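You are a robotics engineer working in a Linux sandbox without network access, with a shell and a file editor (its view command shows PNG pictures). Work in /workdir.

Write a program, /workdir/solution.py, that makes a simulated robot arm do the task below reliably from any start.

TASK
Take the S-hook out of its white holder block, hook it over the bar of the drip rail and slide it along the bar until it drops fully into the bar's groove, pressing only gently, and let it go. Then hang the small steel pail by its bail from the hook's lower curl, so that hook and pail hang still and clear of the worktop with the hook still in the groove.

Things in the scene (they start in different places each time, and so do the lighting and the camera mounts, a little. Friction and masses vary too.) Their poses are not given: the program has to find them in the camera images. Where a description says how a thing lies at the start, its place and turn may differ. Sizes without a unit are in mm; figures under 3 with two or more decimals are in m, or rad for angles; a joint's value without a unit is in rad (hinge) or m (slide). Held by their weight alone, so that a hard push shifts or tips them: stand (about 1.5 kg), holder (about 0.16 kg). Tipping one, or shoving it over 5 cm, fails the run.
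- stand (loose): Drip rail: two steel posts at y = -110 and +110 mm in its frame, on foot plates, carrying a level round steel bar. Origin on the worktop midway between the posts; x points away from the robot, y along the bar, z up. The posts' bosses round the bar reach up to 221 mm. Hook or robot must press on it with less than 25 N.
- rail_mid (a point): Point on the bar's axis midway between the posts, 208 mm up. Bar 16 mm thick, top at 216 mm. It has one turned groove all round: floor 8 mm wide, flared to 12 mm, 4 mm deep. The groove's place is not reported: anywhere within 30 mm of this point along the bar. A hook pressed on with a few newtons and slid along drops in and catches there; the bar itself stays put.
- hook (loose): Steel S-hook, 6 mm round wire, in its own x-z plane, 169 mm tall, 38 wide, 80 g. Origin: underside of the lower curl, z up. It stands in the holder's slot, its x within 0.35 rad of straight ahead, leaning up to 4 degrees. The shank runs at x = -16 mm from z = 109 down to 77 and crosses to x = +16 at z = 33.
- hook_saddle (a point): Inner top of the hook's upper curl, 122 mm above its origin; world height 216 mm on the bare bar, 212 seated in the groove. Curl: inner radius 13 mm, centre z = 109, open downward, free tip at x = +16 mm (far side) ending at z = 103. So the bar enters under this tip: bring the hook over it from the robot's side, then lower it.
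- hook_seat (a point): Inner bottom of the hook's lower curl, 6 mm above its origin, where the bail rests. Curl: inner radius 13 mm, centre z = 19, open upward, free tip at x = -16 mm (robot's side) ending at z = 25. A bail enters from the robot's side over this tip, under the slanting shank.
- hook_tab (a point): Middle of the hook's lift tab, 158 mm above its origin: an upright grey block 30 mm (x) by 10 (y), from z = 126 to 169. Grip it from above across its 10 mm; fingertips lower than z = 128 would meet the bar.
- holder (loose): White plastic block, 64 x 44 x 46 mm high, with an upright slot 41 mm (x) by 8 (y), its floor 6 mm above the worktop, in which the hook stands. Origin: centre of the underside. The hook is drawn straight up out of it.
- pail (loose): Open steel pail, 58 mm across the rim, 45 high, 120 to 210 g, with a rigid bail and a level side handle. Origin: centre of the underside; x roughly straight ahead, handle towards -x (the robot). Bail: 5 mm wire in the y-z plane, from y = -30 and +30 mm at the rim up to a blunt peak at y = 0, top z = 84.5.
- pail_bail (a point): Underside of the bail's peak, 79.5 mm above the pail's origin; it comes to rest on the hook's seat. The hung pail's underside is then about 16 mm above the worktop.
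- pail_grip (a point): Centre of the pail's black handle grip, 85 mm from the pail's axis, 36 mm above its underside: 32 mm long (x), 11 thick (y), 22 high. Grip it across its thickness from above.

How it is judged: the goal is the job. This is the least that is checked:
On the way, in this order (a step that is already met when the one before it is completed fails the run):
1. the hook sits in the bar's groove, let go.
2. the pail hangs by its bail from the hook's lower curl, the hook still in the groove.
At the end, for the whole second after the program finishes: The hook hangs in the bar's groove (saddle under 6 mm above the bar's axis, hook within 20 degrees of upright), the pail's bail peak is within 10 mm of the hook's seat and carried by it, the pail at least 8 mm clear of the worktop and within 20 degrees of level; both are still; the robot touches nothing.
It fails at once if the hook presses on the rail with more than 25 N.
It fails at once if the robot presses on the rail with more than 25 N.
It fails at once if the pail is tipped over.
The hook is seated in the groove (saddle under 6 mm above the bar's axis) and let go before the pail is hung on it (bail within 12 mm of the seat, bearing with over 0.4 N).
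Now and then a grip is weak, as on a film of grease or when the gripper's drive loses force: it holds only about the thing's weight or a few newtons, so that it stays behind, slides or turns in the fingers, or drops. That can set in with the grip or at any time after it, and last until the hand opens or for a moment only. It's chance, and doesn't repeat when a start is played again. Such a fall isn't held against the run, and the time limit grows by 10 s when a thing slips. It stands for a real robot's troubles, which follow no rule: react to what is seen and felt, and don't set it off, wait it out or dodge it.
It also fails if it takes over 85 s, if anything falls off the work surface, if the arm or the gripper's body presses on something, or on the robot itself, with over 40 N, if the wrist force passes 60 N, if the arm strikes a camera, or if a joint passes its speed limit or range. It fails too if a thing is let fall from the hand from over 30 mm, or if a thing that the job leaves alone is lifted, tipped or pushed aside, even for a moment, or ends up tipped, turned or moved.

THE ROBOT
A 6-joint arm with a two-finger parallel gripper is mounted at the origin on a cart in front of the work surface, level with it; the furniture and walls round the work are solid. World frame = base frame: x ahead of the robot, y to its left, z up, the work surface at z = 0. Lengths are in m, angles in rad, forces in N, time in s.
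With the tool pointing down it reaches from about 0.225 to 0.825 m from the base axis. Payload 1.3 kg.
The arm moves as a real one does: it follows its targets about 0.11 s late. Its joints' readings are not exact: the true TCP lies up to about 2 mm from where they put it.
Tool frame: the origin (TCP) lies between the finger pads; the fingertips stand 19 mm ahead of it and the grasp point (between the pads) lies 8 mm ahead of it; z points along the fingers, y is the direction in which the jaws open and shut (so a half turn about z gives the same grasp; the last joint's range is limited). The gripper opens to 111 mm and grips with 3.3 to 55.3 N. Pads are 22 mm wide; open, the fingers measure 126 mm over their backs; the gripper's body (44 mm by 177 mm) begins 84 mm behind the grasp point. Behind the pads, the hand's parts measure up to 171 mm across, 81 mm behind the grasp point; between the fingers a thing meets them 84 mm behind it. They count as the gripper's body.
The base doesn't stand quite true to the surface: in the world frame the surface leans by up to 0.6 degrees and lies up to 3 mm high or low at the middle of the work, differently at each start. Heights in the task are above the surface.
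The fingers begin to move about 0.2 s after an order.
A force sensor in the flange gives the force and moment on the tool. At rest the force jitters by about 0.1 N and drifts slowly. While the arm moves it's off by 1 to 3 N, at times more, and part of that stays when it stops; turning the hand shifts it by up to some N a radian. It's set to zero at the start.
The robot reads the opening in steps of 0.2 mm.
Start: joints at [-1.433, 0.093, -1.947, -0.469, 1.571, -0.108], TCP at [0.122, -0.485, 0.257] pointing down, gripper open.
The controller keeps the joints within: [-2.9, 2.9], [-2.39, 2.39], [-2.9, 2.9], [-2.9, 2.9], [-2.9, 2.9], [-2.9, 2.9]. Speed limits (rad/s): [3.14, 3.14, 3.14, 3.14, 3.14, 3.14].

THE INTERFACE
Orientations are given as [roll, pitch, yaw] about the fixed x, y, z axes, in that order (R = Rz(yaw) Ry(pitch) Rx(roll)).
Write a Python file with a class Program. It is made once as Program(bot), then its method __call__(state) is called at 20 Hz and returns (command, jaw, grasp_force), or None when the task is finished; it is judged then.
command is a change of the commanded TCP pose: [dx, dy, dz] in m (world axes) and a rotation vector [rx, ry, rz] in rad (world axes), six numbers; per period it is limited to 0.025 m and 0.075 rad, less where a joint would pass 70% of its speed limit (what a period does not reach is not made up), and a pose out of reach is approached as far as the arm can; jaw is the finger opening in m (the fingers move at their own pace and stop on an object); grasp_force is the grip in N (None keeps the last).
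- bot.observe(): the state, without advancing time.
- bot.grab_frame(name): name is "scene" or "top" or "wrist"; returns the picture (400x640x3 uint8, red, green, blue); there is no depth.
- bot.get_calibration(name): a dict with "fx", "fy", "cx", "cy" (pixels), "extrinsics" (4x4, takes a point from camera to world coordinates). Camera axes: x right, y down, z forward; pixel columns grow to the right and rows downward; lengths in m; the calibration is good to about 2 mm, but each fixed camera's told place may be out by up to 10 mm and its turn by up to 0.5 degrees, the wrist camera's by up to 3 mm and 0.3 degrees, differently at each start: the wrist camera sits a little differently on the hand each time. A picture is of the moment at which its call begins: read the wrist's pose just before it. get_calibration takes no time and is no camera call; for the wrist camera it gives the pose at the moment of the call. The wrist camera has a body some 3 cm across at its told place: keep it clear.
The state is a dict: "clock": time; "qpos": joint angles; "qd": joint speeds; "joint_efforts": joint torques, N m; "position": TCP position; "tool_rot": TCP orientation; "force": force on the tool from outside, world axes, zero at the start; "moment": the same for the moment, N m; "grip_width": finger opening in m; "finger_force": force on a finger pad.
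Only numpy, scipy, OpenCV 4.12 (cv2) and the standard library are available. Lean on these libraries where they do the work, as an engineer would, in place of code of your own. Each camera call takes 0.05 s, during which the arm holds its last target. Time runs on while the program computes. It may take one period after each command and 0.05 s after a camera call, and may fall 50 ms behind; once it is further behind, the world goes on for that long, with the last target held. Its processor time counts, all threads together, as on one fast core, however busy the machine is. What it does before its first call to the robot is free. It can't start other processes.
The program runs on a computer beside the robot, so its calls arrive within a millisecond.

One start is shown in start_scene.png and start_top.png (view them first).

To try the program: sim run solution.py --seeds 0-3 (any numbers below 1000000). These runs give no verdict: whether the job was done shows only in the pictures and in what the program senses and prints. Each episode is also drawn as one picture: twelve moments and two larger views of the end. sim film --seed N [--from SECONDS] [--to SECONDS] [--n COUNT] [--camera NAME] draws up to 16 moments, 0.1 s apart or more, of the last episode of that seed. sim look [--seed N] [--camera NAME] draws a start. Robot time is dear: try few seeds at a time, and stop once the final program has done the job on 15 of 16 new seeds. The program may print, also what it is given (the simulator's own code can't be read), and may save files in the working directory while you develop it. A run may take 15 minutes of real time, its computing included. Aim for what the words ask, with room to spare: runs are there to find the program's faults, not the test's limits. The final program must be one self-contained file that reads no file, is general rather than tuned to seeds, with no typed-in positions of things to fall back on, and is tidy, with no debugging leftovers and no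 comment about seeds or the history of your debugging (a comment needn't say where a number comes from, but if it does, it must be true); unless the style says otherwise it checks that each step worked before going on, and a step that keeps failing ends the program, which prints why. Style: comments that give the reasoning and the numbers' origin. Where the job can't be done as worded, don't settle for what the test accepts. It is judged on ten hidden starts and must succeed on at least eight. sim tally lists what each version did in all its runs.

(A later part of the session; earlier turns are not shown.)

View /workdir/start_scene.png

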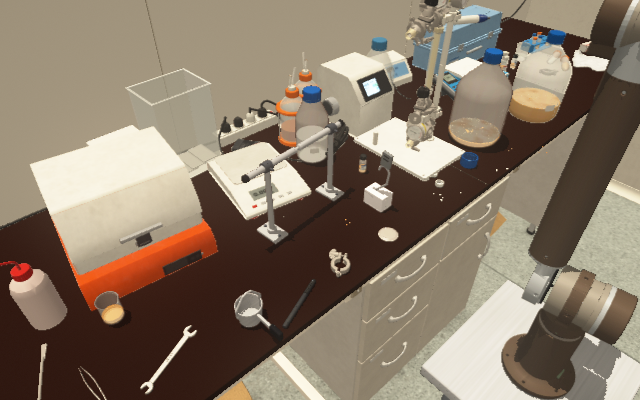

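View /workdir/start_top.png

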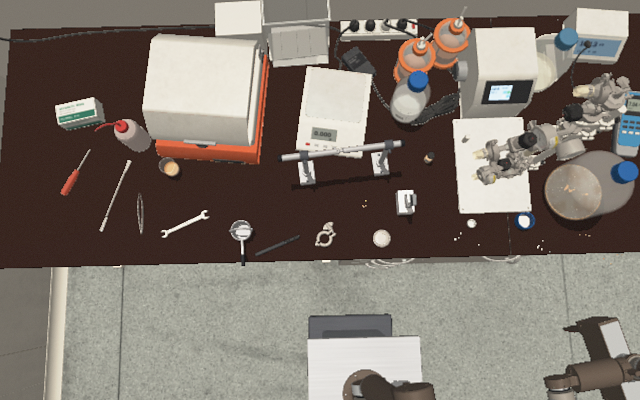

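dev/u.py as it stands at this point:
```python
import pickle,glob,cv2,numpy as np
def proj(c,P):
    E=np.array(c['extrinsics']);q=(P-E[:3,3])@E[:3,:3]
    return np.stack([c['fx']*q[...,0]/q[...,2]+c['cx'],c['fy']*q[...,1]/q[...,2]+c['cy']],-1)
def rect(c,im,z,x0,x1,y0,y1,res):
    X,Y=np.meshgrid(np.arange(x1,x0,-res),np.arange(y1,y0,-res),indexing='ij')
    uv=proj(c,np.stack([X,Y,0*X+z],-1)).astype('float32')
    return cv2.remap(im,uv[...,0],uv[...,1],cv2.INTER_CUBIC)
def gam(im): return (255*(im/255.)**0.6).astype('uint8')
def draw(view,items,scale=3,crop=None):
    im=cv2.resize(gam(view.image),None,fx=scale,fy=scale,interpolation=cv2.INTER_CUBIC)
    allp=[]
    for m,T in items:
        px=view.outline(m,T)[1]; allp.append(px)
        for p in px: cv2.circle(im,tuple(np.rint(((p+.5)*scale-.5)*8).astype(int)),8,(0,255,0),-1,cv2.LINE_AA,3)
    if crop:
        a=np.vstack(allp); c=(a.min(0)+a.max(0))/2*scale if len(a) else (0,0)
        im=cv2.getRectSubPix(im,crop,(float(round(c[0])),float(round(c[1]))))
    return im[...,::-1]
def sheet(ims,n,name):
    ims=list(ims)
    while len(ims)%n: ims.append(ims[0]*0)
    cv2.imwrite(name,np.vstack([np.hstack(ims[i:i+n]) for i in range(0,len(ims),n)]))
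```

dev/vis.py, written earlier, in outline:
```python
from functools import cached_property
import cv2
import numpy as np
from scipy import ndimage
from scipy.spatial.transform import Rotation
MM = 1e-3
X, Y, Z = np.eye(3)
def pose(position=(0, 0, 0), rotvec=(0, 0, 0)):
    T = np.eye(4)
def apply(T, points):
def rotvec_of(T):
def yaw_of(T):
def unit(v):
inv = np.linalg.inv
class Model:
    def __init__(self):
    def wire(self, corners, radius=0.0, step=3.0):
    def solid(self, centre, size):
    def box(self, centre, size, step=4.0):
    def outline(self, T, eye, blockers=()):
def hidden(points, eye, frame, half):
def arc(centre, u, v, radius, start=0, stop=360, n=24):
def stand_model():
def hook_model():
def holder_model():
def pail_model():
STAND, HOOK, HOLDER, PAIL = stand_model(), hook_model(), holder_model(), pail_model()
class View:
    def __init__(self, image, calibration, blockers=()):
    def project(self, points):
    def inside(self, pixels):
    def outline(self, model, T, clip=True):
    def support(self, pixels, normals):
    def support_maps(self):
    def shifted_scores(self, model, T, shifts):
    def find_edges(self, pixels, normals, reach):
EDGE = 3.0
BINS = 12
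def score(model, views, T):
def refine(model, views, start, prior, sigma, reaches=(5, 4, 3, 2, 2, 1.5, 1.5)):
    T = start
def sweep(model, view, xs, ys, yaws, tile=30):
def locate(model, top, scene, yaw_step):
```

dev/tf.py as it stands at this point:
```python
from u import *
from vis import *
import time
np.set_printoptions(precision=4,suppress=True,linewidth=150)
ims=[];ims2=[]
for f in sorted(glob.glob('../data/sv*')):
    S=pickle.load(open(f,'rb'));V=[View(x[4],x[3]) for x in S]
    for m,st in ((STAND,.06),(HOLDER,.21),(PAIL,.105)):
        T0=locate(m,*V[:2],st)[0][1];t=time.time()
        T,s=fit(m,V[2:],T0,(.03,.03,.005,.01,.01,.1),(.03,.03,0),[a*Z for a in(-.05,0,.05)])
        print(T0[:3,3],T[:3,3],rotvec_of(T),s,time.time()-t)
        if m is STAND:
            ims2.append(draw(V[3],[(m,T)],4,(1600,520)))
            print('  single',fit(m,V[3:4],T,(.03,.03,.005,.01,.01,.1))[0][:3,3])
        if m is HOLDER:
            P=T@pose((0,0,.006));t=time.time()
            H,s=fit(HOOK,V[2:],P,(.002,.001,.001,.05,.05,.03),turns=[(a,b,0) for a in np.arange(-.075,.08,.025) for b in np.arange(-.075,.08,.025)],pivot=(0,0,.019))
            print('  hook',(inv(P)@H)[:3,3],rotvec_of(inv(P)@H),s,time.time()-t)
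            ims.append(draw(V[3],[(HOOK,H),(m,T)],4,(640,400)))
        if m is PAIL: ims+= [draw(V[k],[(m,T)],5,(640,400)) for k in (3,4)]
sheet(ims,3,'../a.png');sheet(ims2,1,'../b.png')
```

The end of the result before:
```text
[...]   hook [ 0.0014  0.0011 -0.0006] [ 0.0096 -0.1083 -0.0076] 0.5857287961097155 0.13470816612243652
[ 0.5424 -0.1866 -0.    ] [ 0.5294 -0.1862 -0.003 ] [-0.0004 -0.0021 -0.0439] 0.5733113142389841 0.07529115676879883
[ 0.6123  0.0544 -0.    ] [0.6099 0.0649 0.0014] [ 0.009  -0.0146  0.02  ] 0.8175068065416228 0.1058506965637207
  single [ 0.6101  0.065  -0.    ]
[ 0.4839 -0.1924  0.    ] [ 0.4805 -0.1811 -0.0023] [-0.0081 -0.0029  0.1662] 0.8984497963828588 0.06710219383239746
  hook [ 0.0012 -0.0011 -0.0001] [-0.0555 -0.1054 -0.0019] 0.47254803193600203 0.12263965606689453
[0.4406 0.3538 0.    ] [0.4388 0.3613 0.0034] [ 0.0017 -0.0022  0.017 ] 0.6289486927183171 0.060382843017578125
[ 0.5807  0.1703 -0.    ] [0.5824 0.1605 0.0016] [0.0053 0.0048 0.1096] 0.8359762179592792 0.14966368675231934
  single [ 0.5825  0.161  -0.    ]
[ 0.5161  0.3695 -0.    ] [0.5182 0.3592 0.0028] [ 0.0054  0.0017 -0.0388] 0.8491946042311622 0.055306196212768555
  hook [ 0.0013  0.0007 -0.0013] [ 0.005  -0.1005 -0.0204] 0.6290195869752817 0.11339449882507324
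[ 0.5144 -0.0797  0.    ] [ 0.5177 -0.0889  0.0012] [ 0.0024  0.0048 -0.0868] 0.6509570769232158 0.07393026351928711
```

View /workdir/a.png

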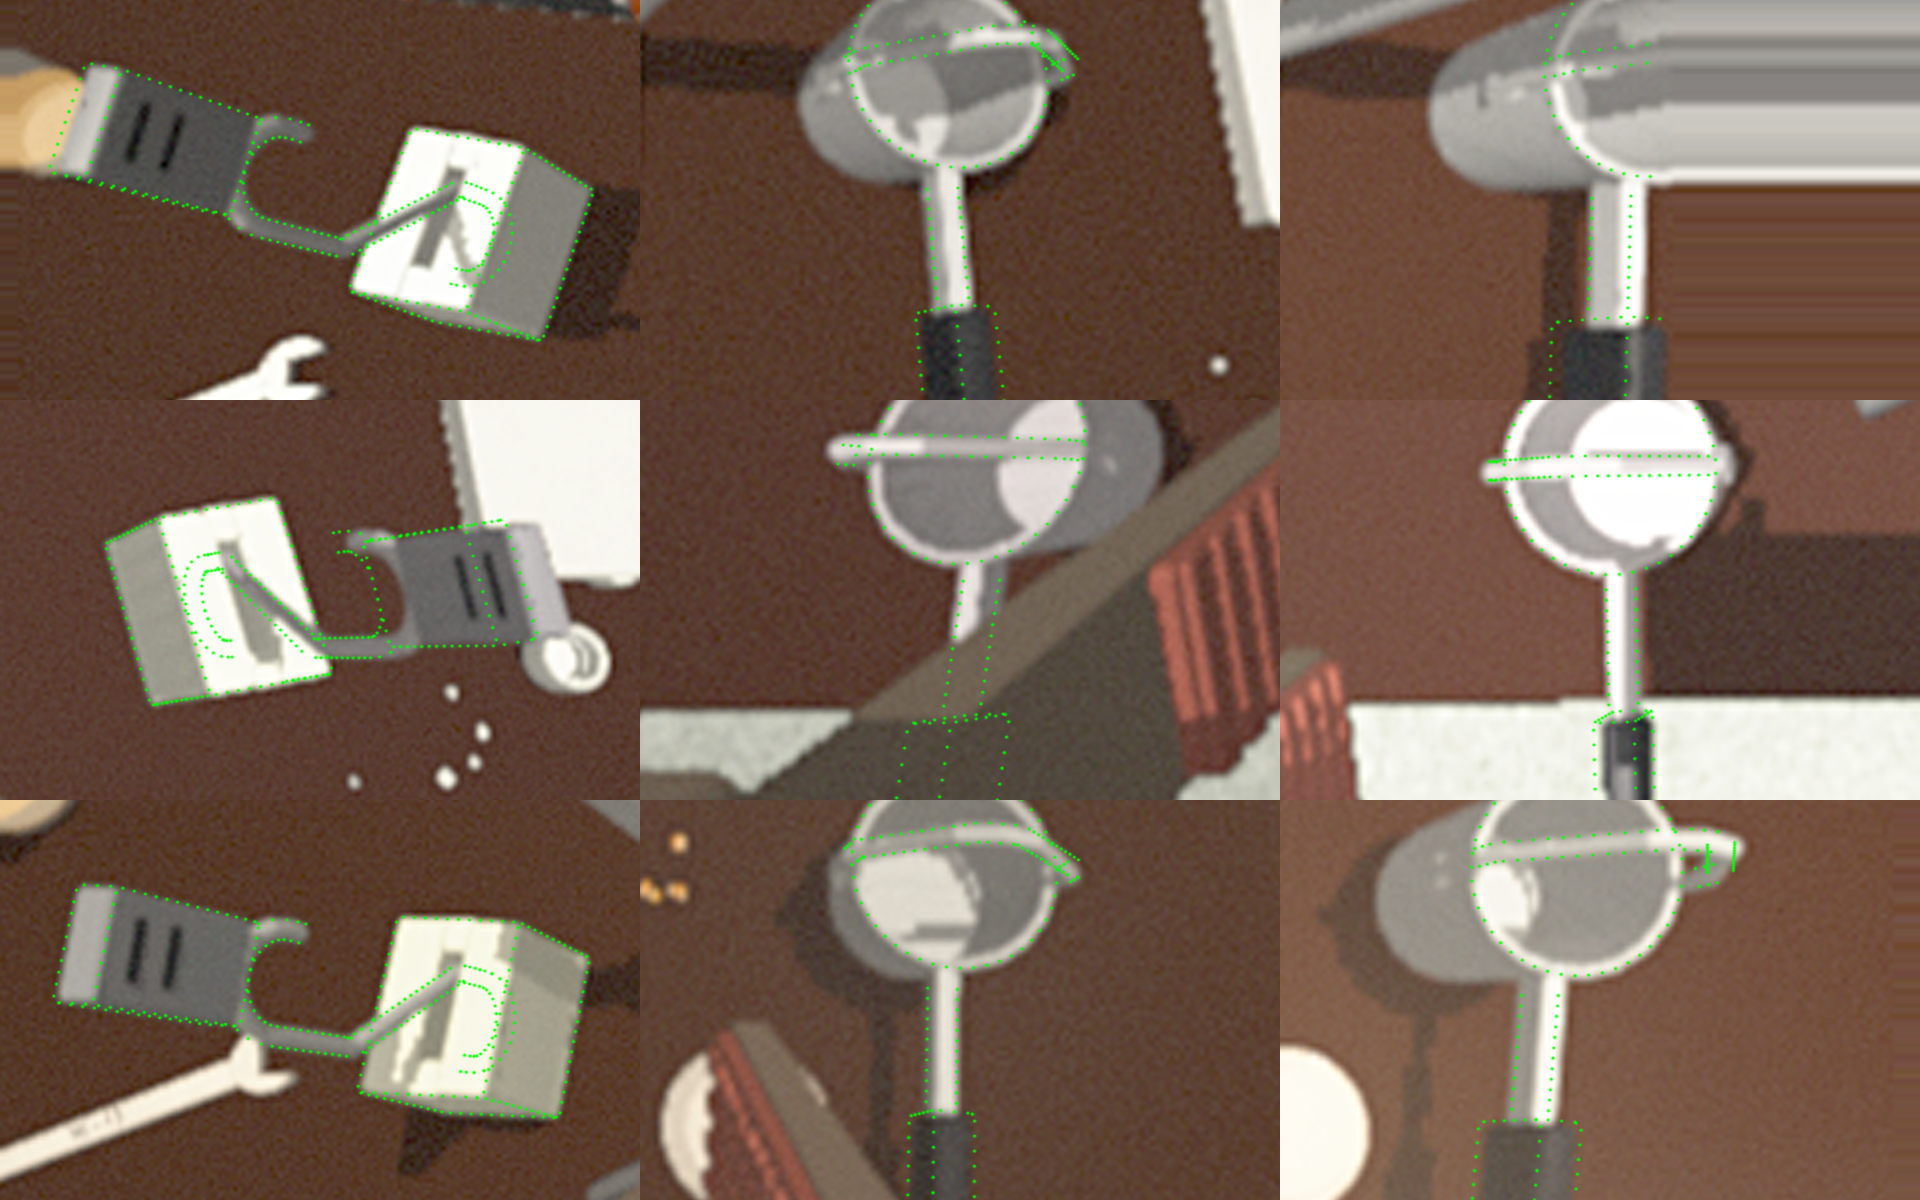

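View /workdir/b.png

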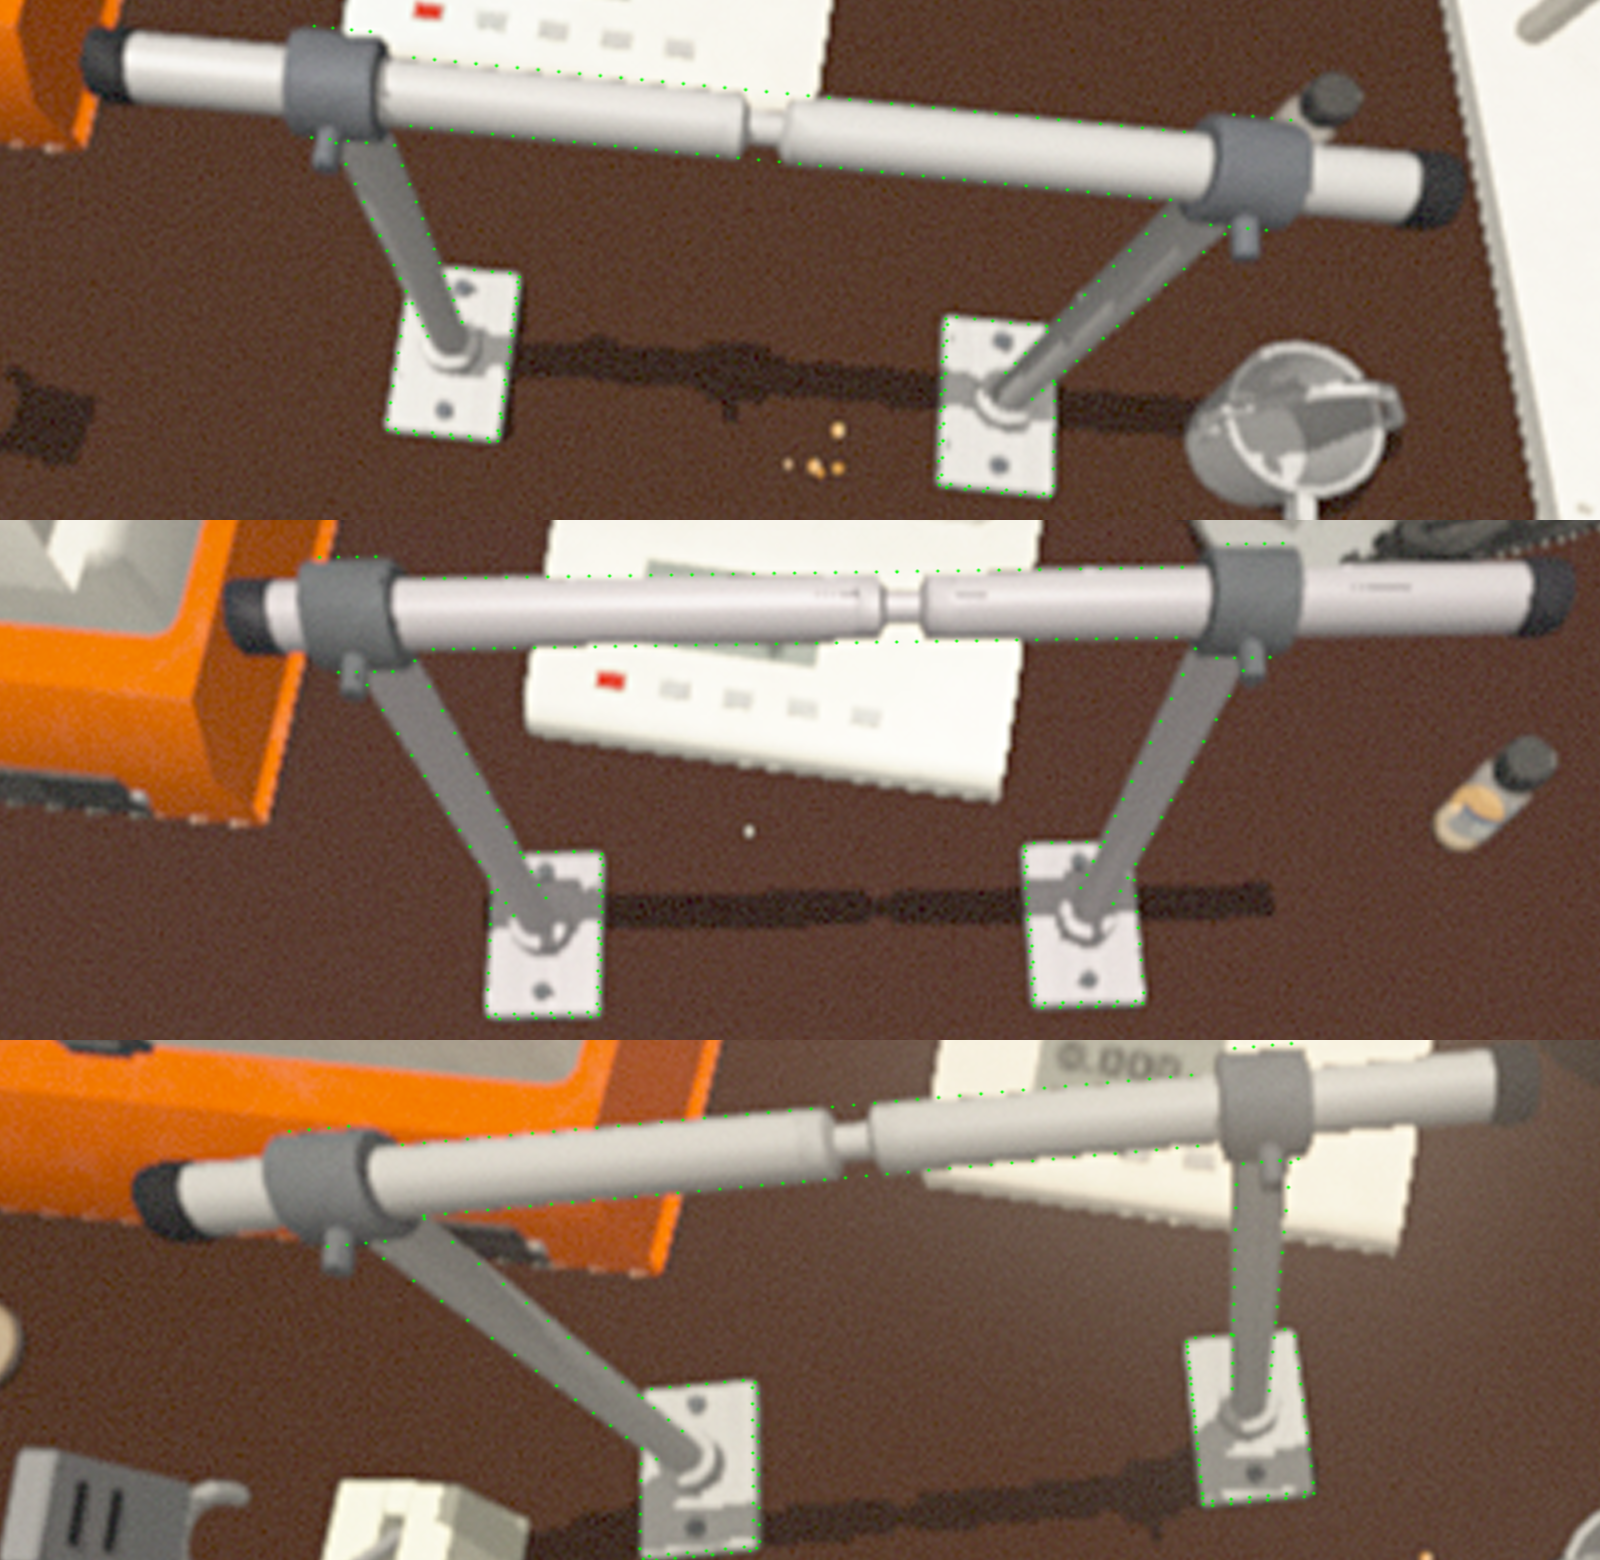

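```bash
cd /workdir/dev; cat > tf.py <<'E'
from u import *
from vis import *
import time
np.set_printoptions(precision=4,suppress=True,linewidth=150)
ims=[];ims2=[]
for f in sorted(glob.glob('../data/sv*')):
    S=pickle.load(open(f,'rb'));V=[View(x[4],x[3]) for x in S]
    for m,st in ((STAND,.06),(HOLDER,.21)):
        T0=locate(m,*V[:2],st)[0][1];t=time.time()
        T,s=fit(m,V[2:],T0,(.03,.03,.005,.01,.01,.1),(.03,.03,0),[a*Z for a in(-.05,0,.05)])
        if m is STAND:
            y=np.arange(-.2,.2,.00025)
            v=V[3];e=apply(inv(T),v.eye)-(0,0,.208);e[1]=0;e=unit(e);n=np.cross(Y,e)
            a=np.arange(-.014,.014,.00025)[:,None,None]
            P=y[None,:,None]*Y+(0,0,.208)+a*n+np.sqrt(np.maximum(.008**2-a**2,0))*e
            uv=v.project(apply(T,P)).astype('f4');ims2.append(cv2.remap(v.image,uv[...,0],uv[...,1],cv2.INTER_CUBIC)[...,::-1])
            g=cv2.remap(v.grey,uv[...,0],uv[...,1],cv2.INTER_CUBIC)[45:67].mean(0);d=np.gradient(g)
            from scipy.signal import find_peaks
            print([(round(y[i]*1e3,1),round(float(d[i]),1)) for i in find_peaks(abs(d),height=1.5)[0]])
        if m is HOLDER:
            for v in V: v.blockers=[(T@S,h) for S,h in HOLDER.solids]
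            P=T@pose((0,0,.006));t=time.time()
            for vs in (V[2:],V[3:4]):
              H,s=fit(HOOK,vs,P,(.002,.001,.001,.1,.15,.03),turns=[(a,b,0) for a in np.arange(-.1,.11,.02) for b in np.arange(-.2,.11,.02)],pivot=(0,0,.019))
              print('  hook',(inv(P)@H)[:3,3],rotvec_of(inv(P)@H),s,time.time()-t)
              ims+=[draw(V[k],[(HOOK,H),(m,T)],4,(480,300)) for k in (2 if T[1,3]<0 else 4,3)]
sheet(ims,4,'../a.png');sheet(ims2,1,'../b.png')
E
OMP_NUM_THREADS=1 python3 tf.py | sed 's/np.float64//g'
```

View /workdir/a.png

View /workdir/b.png

```text
[((-164.2), -4.5), ((-163.7), -4.5), ((-159.0), -5.5), ((-156.2), 1.7), ((-145.7), 8.9), ((-121.5), -5.6), ((-99.7), -1.9), ((-97.5), 7.5), ((1.3), -1.6), ((10.8), -5.2), ((13.0), 6.5), ((96.5), -4.7), ((97.5), -5.7), ((98.5), -5.5), ((101.0), 3.6), ((121.3), 5.8), ((122.0), 6.3), ((159.3), -10.9), ((169.0), -3.5), ((169.8), -4.5), ((183.3), -3.9), ((184.0), -3.7)]
  hook [ 0.0013  0.0001 -0.0009] [ 0.0023 -0.1073 -0.0087] 0.6838928215108253 0.35535597801208496
  hook [ 0.0014  0.     -0.0001] [ 0.008  -0.1076 -0.0132] 0.7686789903069324 0.5292744636535645
[((-199.2), -4.3), ((-187.2), 1.6), ((-175.8), 7.0), ((-120.7), -4.9), ((-100.2), -1.7), ((-97.7), 7.2), ((-30.7), -2.2), ((-29.7), -3.6), ((-27.2), 4.4), ((-20.0), -4.5), ((-17.5), 5.7), ((98.3), -7.1), ((100.8), 1.9), ((121.3), 5.7), ((128.5), -7.1), ((139.0), -5.8), ((140.0), -4.2), ((141.0), -3.6), ((149.5), 7.8), ((150.3), 7.1)]
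  hook [ 0.0007  0.0001 -0.0009] [ 0.0122 -0.1087 -0.0026] 0.7028713226603518 0.2385239601135254
  hook [ 0.0007 -0.0001 -0.0001] [ 0.006  -0.1091 -0.0019] 0.743484965014795 0.4221189022064209
[((-163.5), 7.1), ((-120.7), -3.5), ((-120.2), -3.8), ((-97.5), 4.6), ((-17.7), -2.5), ((-15.7), 2.7), ((-8.5), -2.6), ((-5.5), 2.7), ((97.5), -6.2), ((100.3), 2.4), ((121.3), 4.4), ((140.3), -6.9), ((150.8), -6.0)]
  hook [ 0.0014  0.0006 -0.0012] [ 0.0041 -0.1017 -0.018 ] 0.7572998582775325 0.34091830253601074
  hook [ 0.001  -0.0001 -0.0002] [ 0.0078 -0.1008 -0.0112] 0.7864811607737155 0.4763453006744385
```

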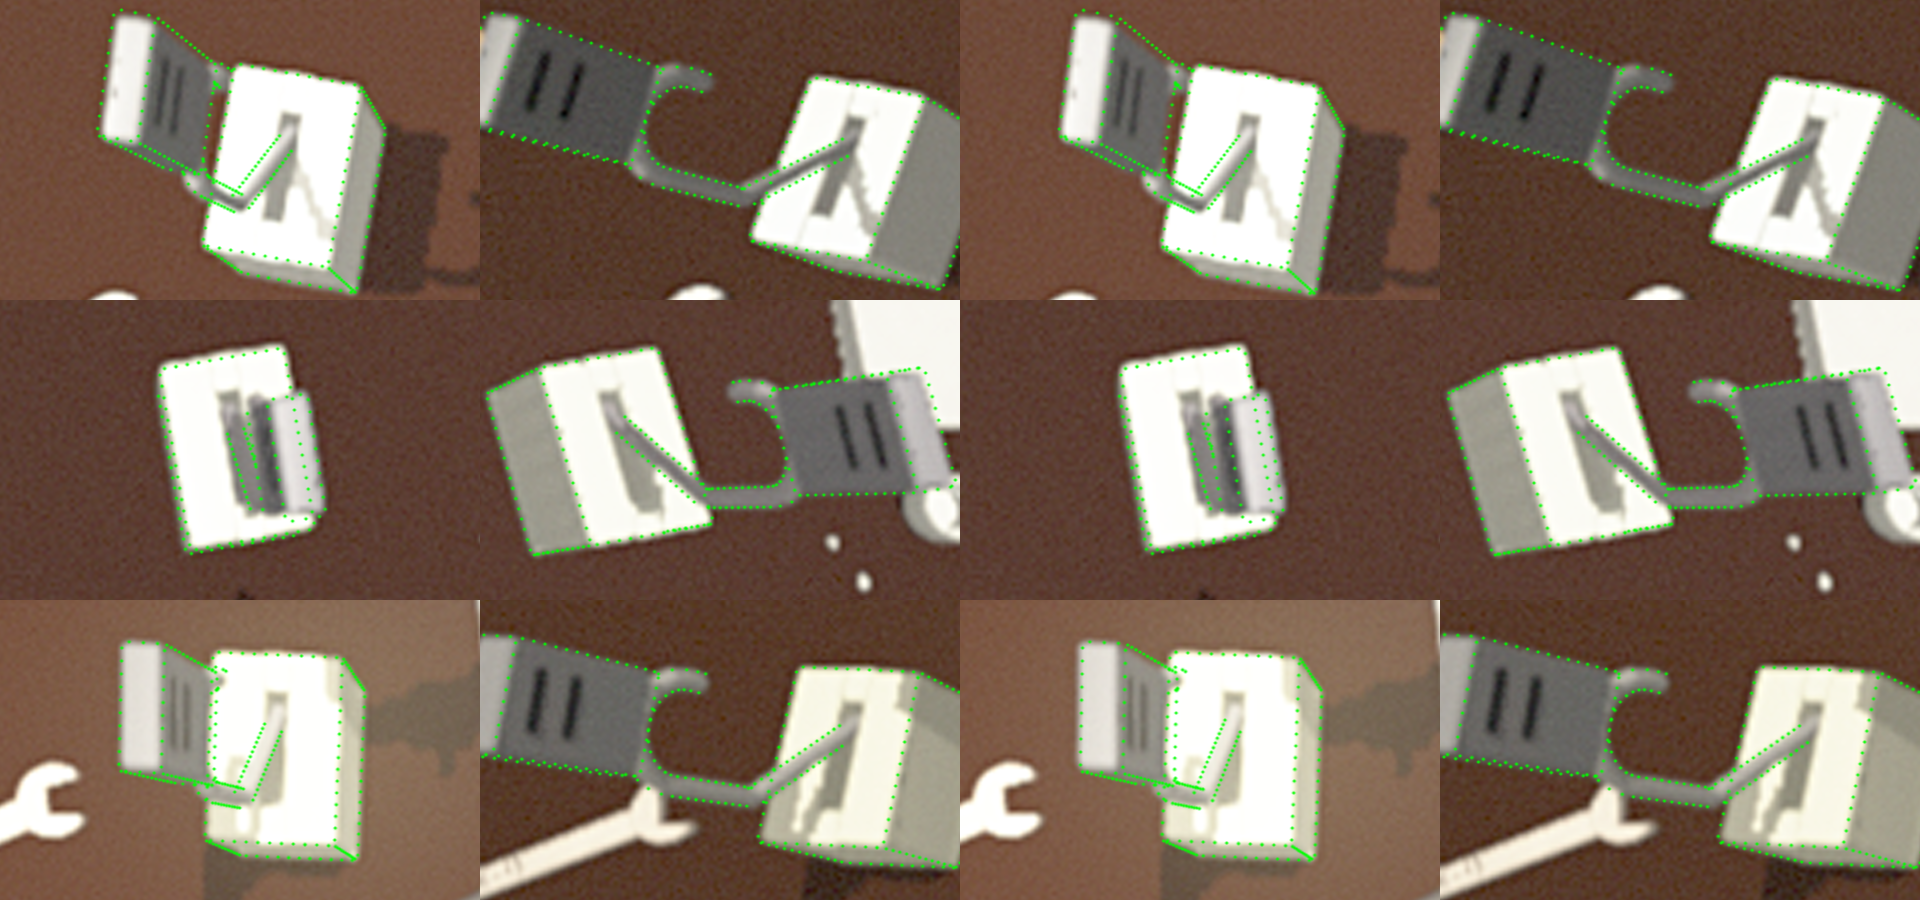

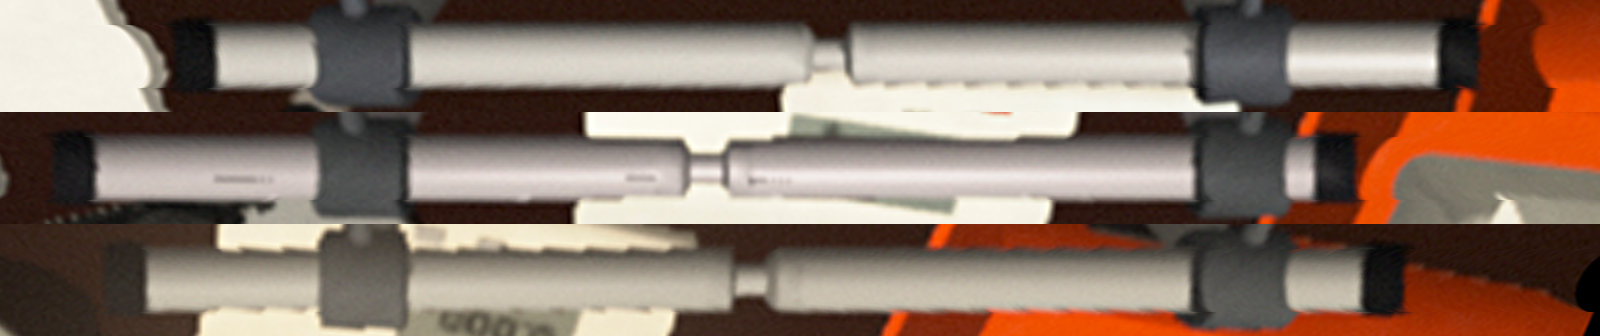

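```bash
cd /workdir/dev; cat > mot.py <<'E'

class Fault(Exception):
    pass


def hand_pose(position, yaw=0.0, tilt=0.0):
    return pose(position, yaw * Z) @ pose(rotvec=(np.pi - tilt) * Y) @ pose(rotvec=np.pi * Z)


class Arm:
    def __init__(self, bot):
        self.bot = bot
        self.state = bot.observe()
        self.goal = self.tcp
        self.jaw, self.grip = 0.11, 20.0

    @property
    def tcp(self):
        return pose(self.state["position"], Rotation.from_euler("xyz", self.state["tool_rot"]).as_rotvec())

    @property
    def force(self):
        return np.array(self.state["force"])

    def order(self, start, end):
        return np.r_[end[:3, 3] - start[:3, 3], rotvec_of(end @ inv(start))], self.jaw, self.grip

    def step(self, goal):
        start, self.goal = self.goal, goal
        yield self.order(start, goal)

    def wait(self, seconds):
        for _ in range(round(seconds / DT)):
            yield from self.step(self.goal)

    def move(self, *waypoints, speed=0.35, ease=0.3):
        origin = self.goal
        knots = np.array([np.r_[T[:3, 3], rotvec_of(T @ inv(origin))] for T in (origin, *waypoints)])
        legs = np.diff(knots, axis=0)
        times = np.r_[0, np.cumsum(np.maximum(np.linalg.norm(legs[:, :3], axis=1) / speed, np.linalg.norm(legs[:, 3:], axis=1) / min(0.9, 6 * speed)) + 1e-6)]
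        kernel = np.hanning(round(ease / DT) + 3)[1:-1]
        clock = np.arange(2 - len(kernel), np.ceil(times[-1] / DT) + len(kernel)) * DT
        path = np.array([np.convolve(np.interp(clock, times, k), kernel / kernel.sum(), "valid") for k in knots.T]).T
        for point in path:
            T = pose(rotvec=point[3:]) @ origin
            T[:3, 3] = point[:3]
            yield from self.step(T)

    def rest(self):
        yield from self.wait(0.15)
        for _ in range(12):
            if np.abs(self.state["qd"]).max() < 0.01:
                break
            yield from self.wait(DT)

    def settle(self, tolerance=0.5 * MM):
        yield from self.rest()
        for _ in range(2):
            order = self.order(self.tcp, self.goal)
            if np.linalg.norm(order[0][:3]) < tolerance and np.linalg.norm(order[0][3:]) < 5 * tolerance:
                break
            yield order
            yield from self.rest()

    def mean_force(self, periods=4):
        total = np.zeros(3)
        for _ in range(periods):
            yield from self.wait(DT)
            total += self.force
        return total / periods

    def look(self, camera="wrist"):
        self.state = self.bot.observe()
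        tcp, half_gap = self.tcp, self.state["grip_width"] / 2
        blockers = [(tcp @ pose((0, 0, -0.108)), np.array([0.024, 0.09, 0.032]))]
        for side in (-1, 1):
            blockers.append((tcp @ pose((0, side * (half_gap + 0.007), -0.03)), np.array([0.012, 0.007, 0.05])))
        calibration = self.bot.get_calibration(camera)
        view = View(self.bot.grab_frame(camera), calibration, blockers)
        view.tcp = tcp
        return view


DT = 0.05


def find_groove(view, stand):
    along = np.arange(-0.2, 0.2001, 0.00025)
    facing = unit((apply(inv(stand), view.eye) - 0.208 * Z) * (1, 0, 1))
    across = np.cross(Y, facing) * np.linspace(-0.002, 0.002, 5)[:, None, None]
    pixels = np.float32(view.project(apply(stand, along[:, None] * Y + 0.208 * Z + 0.008 * facing + across)))
    shade = np.log(np.maximum(cv2.remap(view.grey, pixels[..., 0], pixels[..., 1], cv2.INTER_CUBIC).mean(0), 0) + 10)
    places = np.arange(-0.036, 0.036, 0.00025)

    def at(offset):
        return np.interp(places + offset, along, shade)

    caps = sum(at(s * 0.1513) - at(s * 0.1533) for s in (-1, 1))
    flanks = sum(at(s * 0.008) - at(s * 0.005) for s in (-1, 1))
    best = np.argmax(caps + flanks)
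    return places[best], caps[best], flanks[best]
E
cat > t3.py <<'E'

HOOK_GRIP = pose((0, 0, 0.157)) @ hand_pose((0, 0, 0))
PAIL_GRIP = hand_pose((-0.085, 0, 0.036), 0, 0.44) @ pose((0, 0, -0.008))
def P(*a): print(*[np.round(x,4) if isinstance(x,(np.ndarray,float)) else x for x in a])
def pr(T): return np.r_[T[:3,3]*1e3,np.degrees(rotvec_of(T))].round(1)
class Program:
    def __init__(self, bot):
        self.arm = Arm(bot)
        self.steps = self.run()
    def __call__(self, state):
        self.arm.state = state
        return next(self.steps, None)
    def run(self):
        arm=self.arm
        top,scene=arm.look('top'),arm.look('scene')
        stand,holder,pail=[locate(m,top,scene,st)[0][1] for m,st in ((STAND,.06),(HOLDER,.21),(PAIL,.105))]
        yield from arm.move(hand_pose((0.30,-0.25,0.30),-0.6,0.2),stand@hand_pose((-0.13,0,0.29),0,0.4))
        yield from arm.settle(2*MM)
        v1=arm.look()
        stand,s=fit(STAND,[v1],stand,(.03,.03,.005,.007,.007,.1),(.03,.03,0),[a*Z for a in(-.04,0,.04)])
        g=find_groove(v1,stand);P('stand',pr(stand),s,g);g=g[0]
        side=np.sign(stand[1,3]-holder[1,3])
        yield from arm.move(hand_pose(holder[:3,3]+(-0.08,0.02+side*0.13,0.27),0,0.26))
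        yield from arm.rest()
        v2=arm.look()
        holder,s=fit(HOLDER,[v1,v2],holder,(.03,.03,.004,.007,.007,.1),(.03,.03,0),[a*Z for a in(-.12,0,.12)]);P('holder',pr(holder),s)
        blk=[(holder@S,h) for S,h in HOLDER.solids]
        v2.blockers+=blk;v1.blockers+=blk
        prior=holder@pose((0,0,.006))
        hook,s=fit(HOOK,[v2],prior,(.002,.001,.001,.1,.15,.03),turns=[(a,b,0) for a in np.arange(-.075,.08,.025) for b in np.arange(-.175,.11,.025)],pivot=(0,0,.019));P('hook',pr(inv(prior)@hook),s)
        arm.jaw=0.05
        yield from arm.move(hook@pose(0.07*Z)@HOOK_GRIP,hook@pose(0.045*Z)@HOOK_GRIP)
        yield from arm.settle(1*MM)
        v3=arm.look();v3.blockers+=blk
        hook,s=fit(HOOK,[v2,v3],hook,(.003,.003,.002,.03,.03,.03));P('hook',pr(inv(prior)@hook),s)
        yield from arm.move(hook@HOOK_GRIP,speed=.12)
        yield from arm.settle()
        arm.look()
        arm.jaw,arm.grip=0,45
        yield from arm.wait(1.0)
        P('closed',arm.state['grip_width'],arm.state['finger_force'],arm.force)
        v=arm.look();v.blockers+=blk
        H,s=fit(HOOK,[v],v.tcp@inv(HOOK_GRIP),(.003,.003,.002,.02,.05,.02),(.003,.003,0));P('inhand',pr(HOOK_GRIP@inv(v.tcp)@H),s)
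        up=pose(apply(hook,.019*Z)-.019*Z,yaw_of(holder)*Z)
        yield from arm.move(pose(.005*Z)@up@HOOK_GRIP,pose(.06*Z)@up@HOOK_GRIP,speed=.06)
        yield from arm.rest()
        v=arm.look()
        H,s=fit(HOOK,[v],v.tcp@inv(HOOK_GRIP),(.003,.003,.002,.02,.05,.02),(.003,.003,0));P('inhand',pr(HOOK_GRIP@inv(v.tcp)@H),s)
        P('holder',pr(fit(HOLDER,[v],holder,(.01,.01,.002,.007,.007,.1),(.006,.006,0))[0]))
        hand=inv(H)@v.tcp
        here=apply(inv(stand),H[:3,3]); y0=g-side*0.014
        yield from arm.move(stand@pose((min(here[0],-.07),here[1],.123))@hand,stand@pose((-.07,y0,.123))@hand,stand@pose((-.045,y0,.123))@hand)
        yield from arm.settle()
        v=arm.look()
        H,s=fit(HOOK,[v],v.tcp@inv(hand),(.003,.003,.002,.02,.05,.02),(.003,.003,0));P('inhand',pr(HOOK_GRIP@inv(v.tcp)@H),s)
        P('stand single',pr(fit(STAND,[v],stand,(.01,.01,.005,.007,.007,.1))[0]))
        stand,s=fit(STAND,[v1,v2,v],stand,(.01,.01,.005,.007,.007,.1));P('stand',pr(stand),s,find_groove(v,stand),find_groove(v1,stand))
        hand=inv(H)@v.tcp
        yield from arm.move(stand@pose((0,y0,.123))@hand,speed=.08)
        yield from arm.move(stand@pose((0,y0,.099))@hand,speed=.06)
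        yield from arm.settle()
        zero=yield from arm.mean_force()
        p=np.array([0,y0,.099]);R=stand[:3,:3]
        def show(t): P(t,arm.state['clock'],(p*1e3).round(2),((inv(stand)@arm.tcp@inv(hand))[:3,3]*1e3).round(2),((arm.force-zero)@R).round(1))
        for i in range(60):
            f=(arm.force-zero)@R;show('d')
            if f[2]>2:break
            p[2]-=.0003
            yield from arm.step(stand@pose(p)@hand)
        for i in range(6):
            yield from arm.wait(DT);show('w')
        for i in range(70):
            f=(arm.force-zero)@R;show('s')
            if -side*f[1]>6 or abs(f).max()>15 or side*(p[1]-g)>.004:break
            p[2]+=np.clip((f[2]-3)*.00008,-.0004,.0004);p[1]+=side*.0003
            yield from arm.step(stand@pose(p)@hand)
        p[1]-=side*.002
        for i in range(16):
            f=(arm.force-zero)@R;show('e')
            p[2]+=np.clip((f[2]-2)*.00008,-.0004,.0004)
            yield from arm.step(stand@pose(p)@hand)
        arm.look()
        arm.jaw=.04
        yield from arm.wait(.6)
        arm.look()
        yield from arm.move(pose(.04*Z)@arm.goal,stand@hand_pose((-.14,g+side*.1,.29),0,.44),speed=.2)
        yield from arm.rest()
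        hook=stand@pose((0,g,.09))
        for k in range(5):
            v=arm.look();v.blockers+=[(stand@S,h) for S,h in STAND.solids]
            H,s=fit(HOOK,[v],hook,(.02,.02,.002,.1,.15,.1),turns=[(a,b,0) for a in np.arange(-.15,.16,.05) for b in np.arange(-.15,.16,.03)],pivot=(0,0,.12));P('hung',arm.state['clock'],pr(inv(hook)@H),s)
        yield from arm.move(hand_pose(pail[:3,3]+(-.11,0,.22),0,.44))
        yield from arm.rest()
        v=arm.look()
        pail,s=fit(PAIL,[v],pail,(.03,.03,.003,.007,.007,.1),(.03,.03,0),[a*Z for a in(-.1,-.05,0,.05,.1)]);P('pail',pr(pail),s)
        for d in ((0,-.06,.09),(0,.06,.09),(0,0,.05)):
            yield from arm.move(pail@pose(d)@PAIL_GRIP)
            yield from arm.rest()
            arm.look()
        P(arm.state['qpos'])
E
cat > log.py <<'E'

import pickle,time
np.set_printoptions(precision=4,suppress=True,linewidth=170)
LOG={'views':[],'steps':[]}
_look=Arm.look
def _l(self,camera='wrist'):
    g=self.bot.grab_frame;box={}
    class B:
        observe=self.bot.observe
        def get_calibration(_,n,b=self.bot): box['c']=b.get_calibration(n);return box['c']
        def grab_frame(_,n): box['i']=g(n);return box['i']
    b=self.bot;self.bot=B()
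    try: v=_look(self,camera)
    finally: self.bot=b
    LOG['views'].append((camera,list(v.blockers),self.state,box['c'],box['i']));return v
Arm.look=_l
_P=Program
class Program(_P):
    def __call__(self,st):
        try: r=super().__call__(st)
        except Exception:
            import traceback;print(traceback.format_exc());r=None
        LOG['steps'].append((st,r,self.arm.goal.copy()))
        if r is None:
            n=f'/workdir/data/run_{time.time():.2f}.pkl';pickle.dump(LOG,open(n,'wb'));print('log',n)
        return r
E
cat vis.py mot.py t3.py log.py > p3.py; cd ..; sim run dev/p3.py --seeds 1
```

```text
seed 1: ran (1.3 s)
  peaks (forces smoothed over 0.04 s; joint_speed as a share of its limit): {'wrist_N': 0.01, 'joint_speed': 0.0}
  printed:
    Traceback (most recent call last):
      File "/workdir/dev/p3.py", line 490, in __call__
        try: r=super().__call__(st)
               ~~~~~~~~~~~~~~~~^^^^
      File "/workdir/dev/p3.py", line 382, in __call__
        return next(self.steps, None)
      File "/workdir/dev/p3.py", line 385, in run
        top,scene=arm.look('top'),arm.look('scene')
                  ~~~~~~~~^^^^^^^
      File "/workdir/dev/p3.py", line 483, in _l
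        try: v=_look(self,camera)
               ~~~~~^^^^^^^^^^^^^
      File "/workdir/dev/p3.py", line 342, in look
        self.state = self.bot.observe()
                     ~~~~~~~~~~~~~~~~^^
    TypeError: make.<locals>.<lambda>() takes 0 positional arguments but 1 was given
    
    log /workdir/data/run_1799218566.49.pkl
1 run
```

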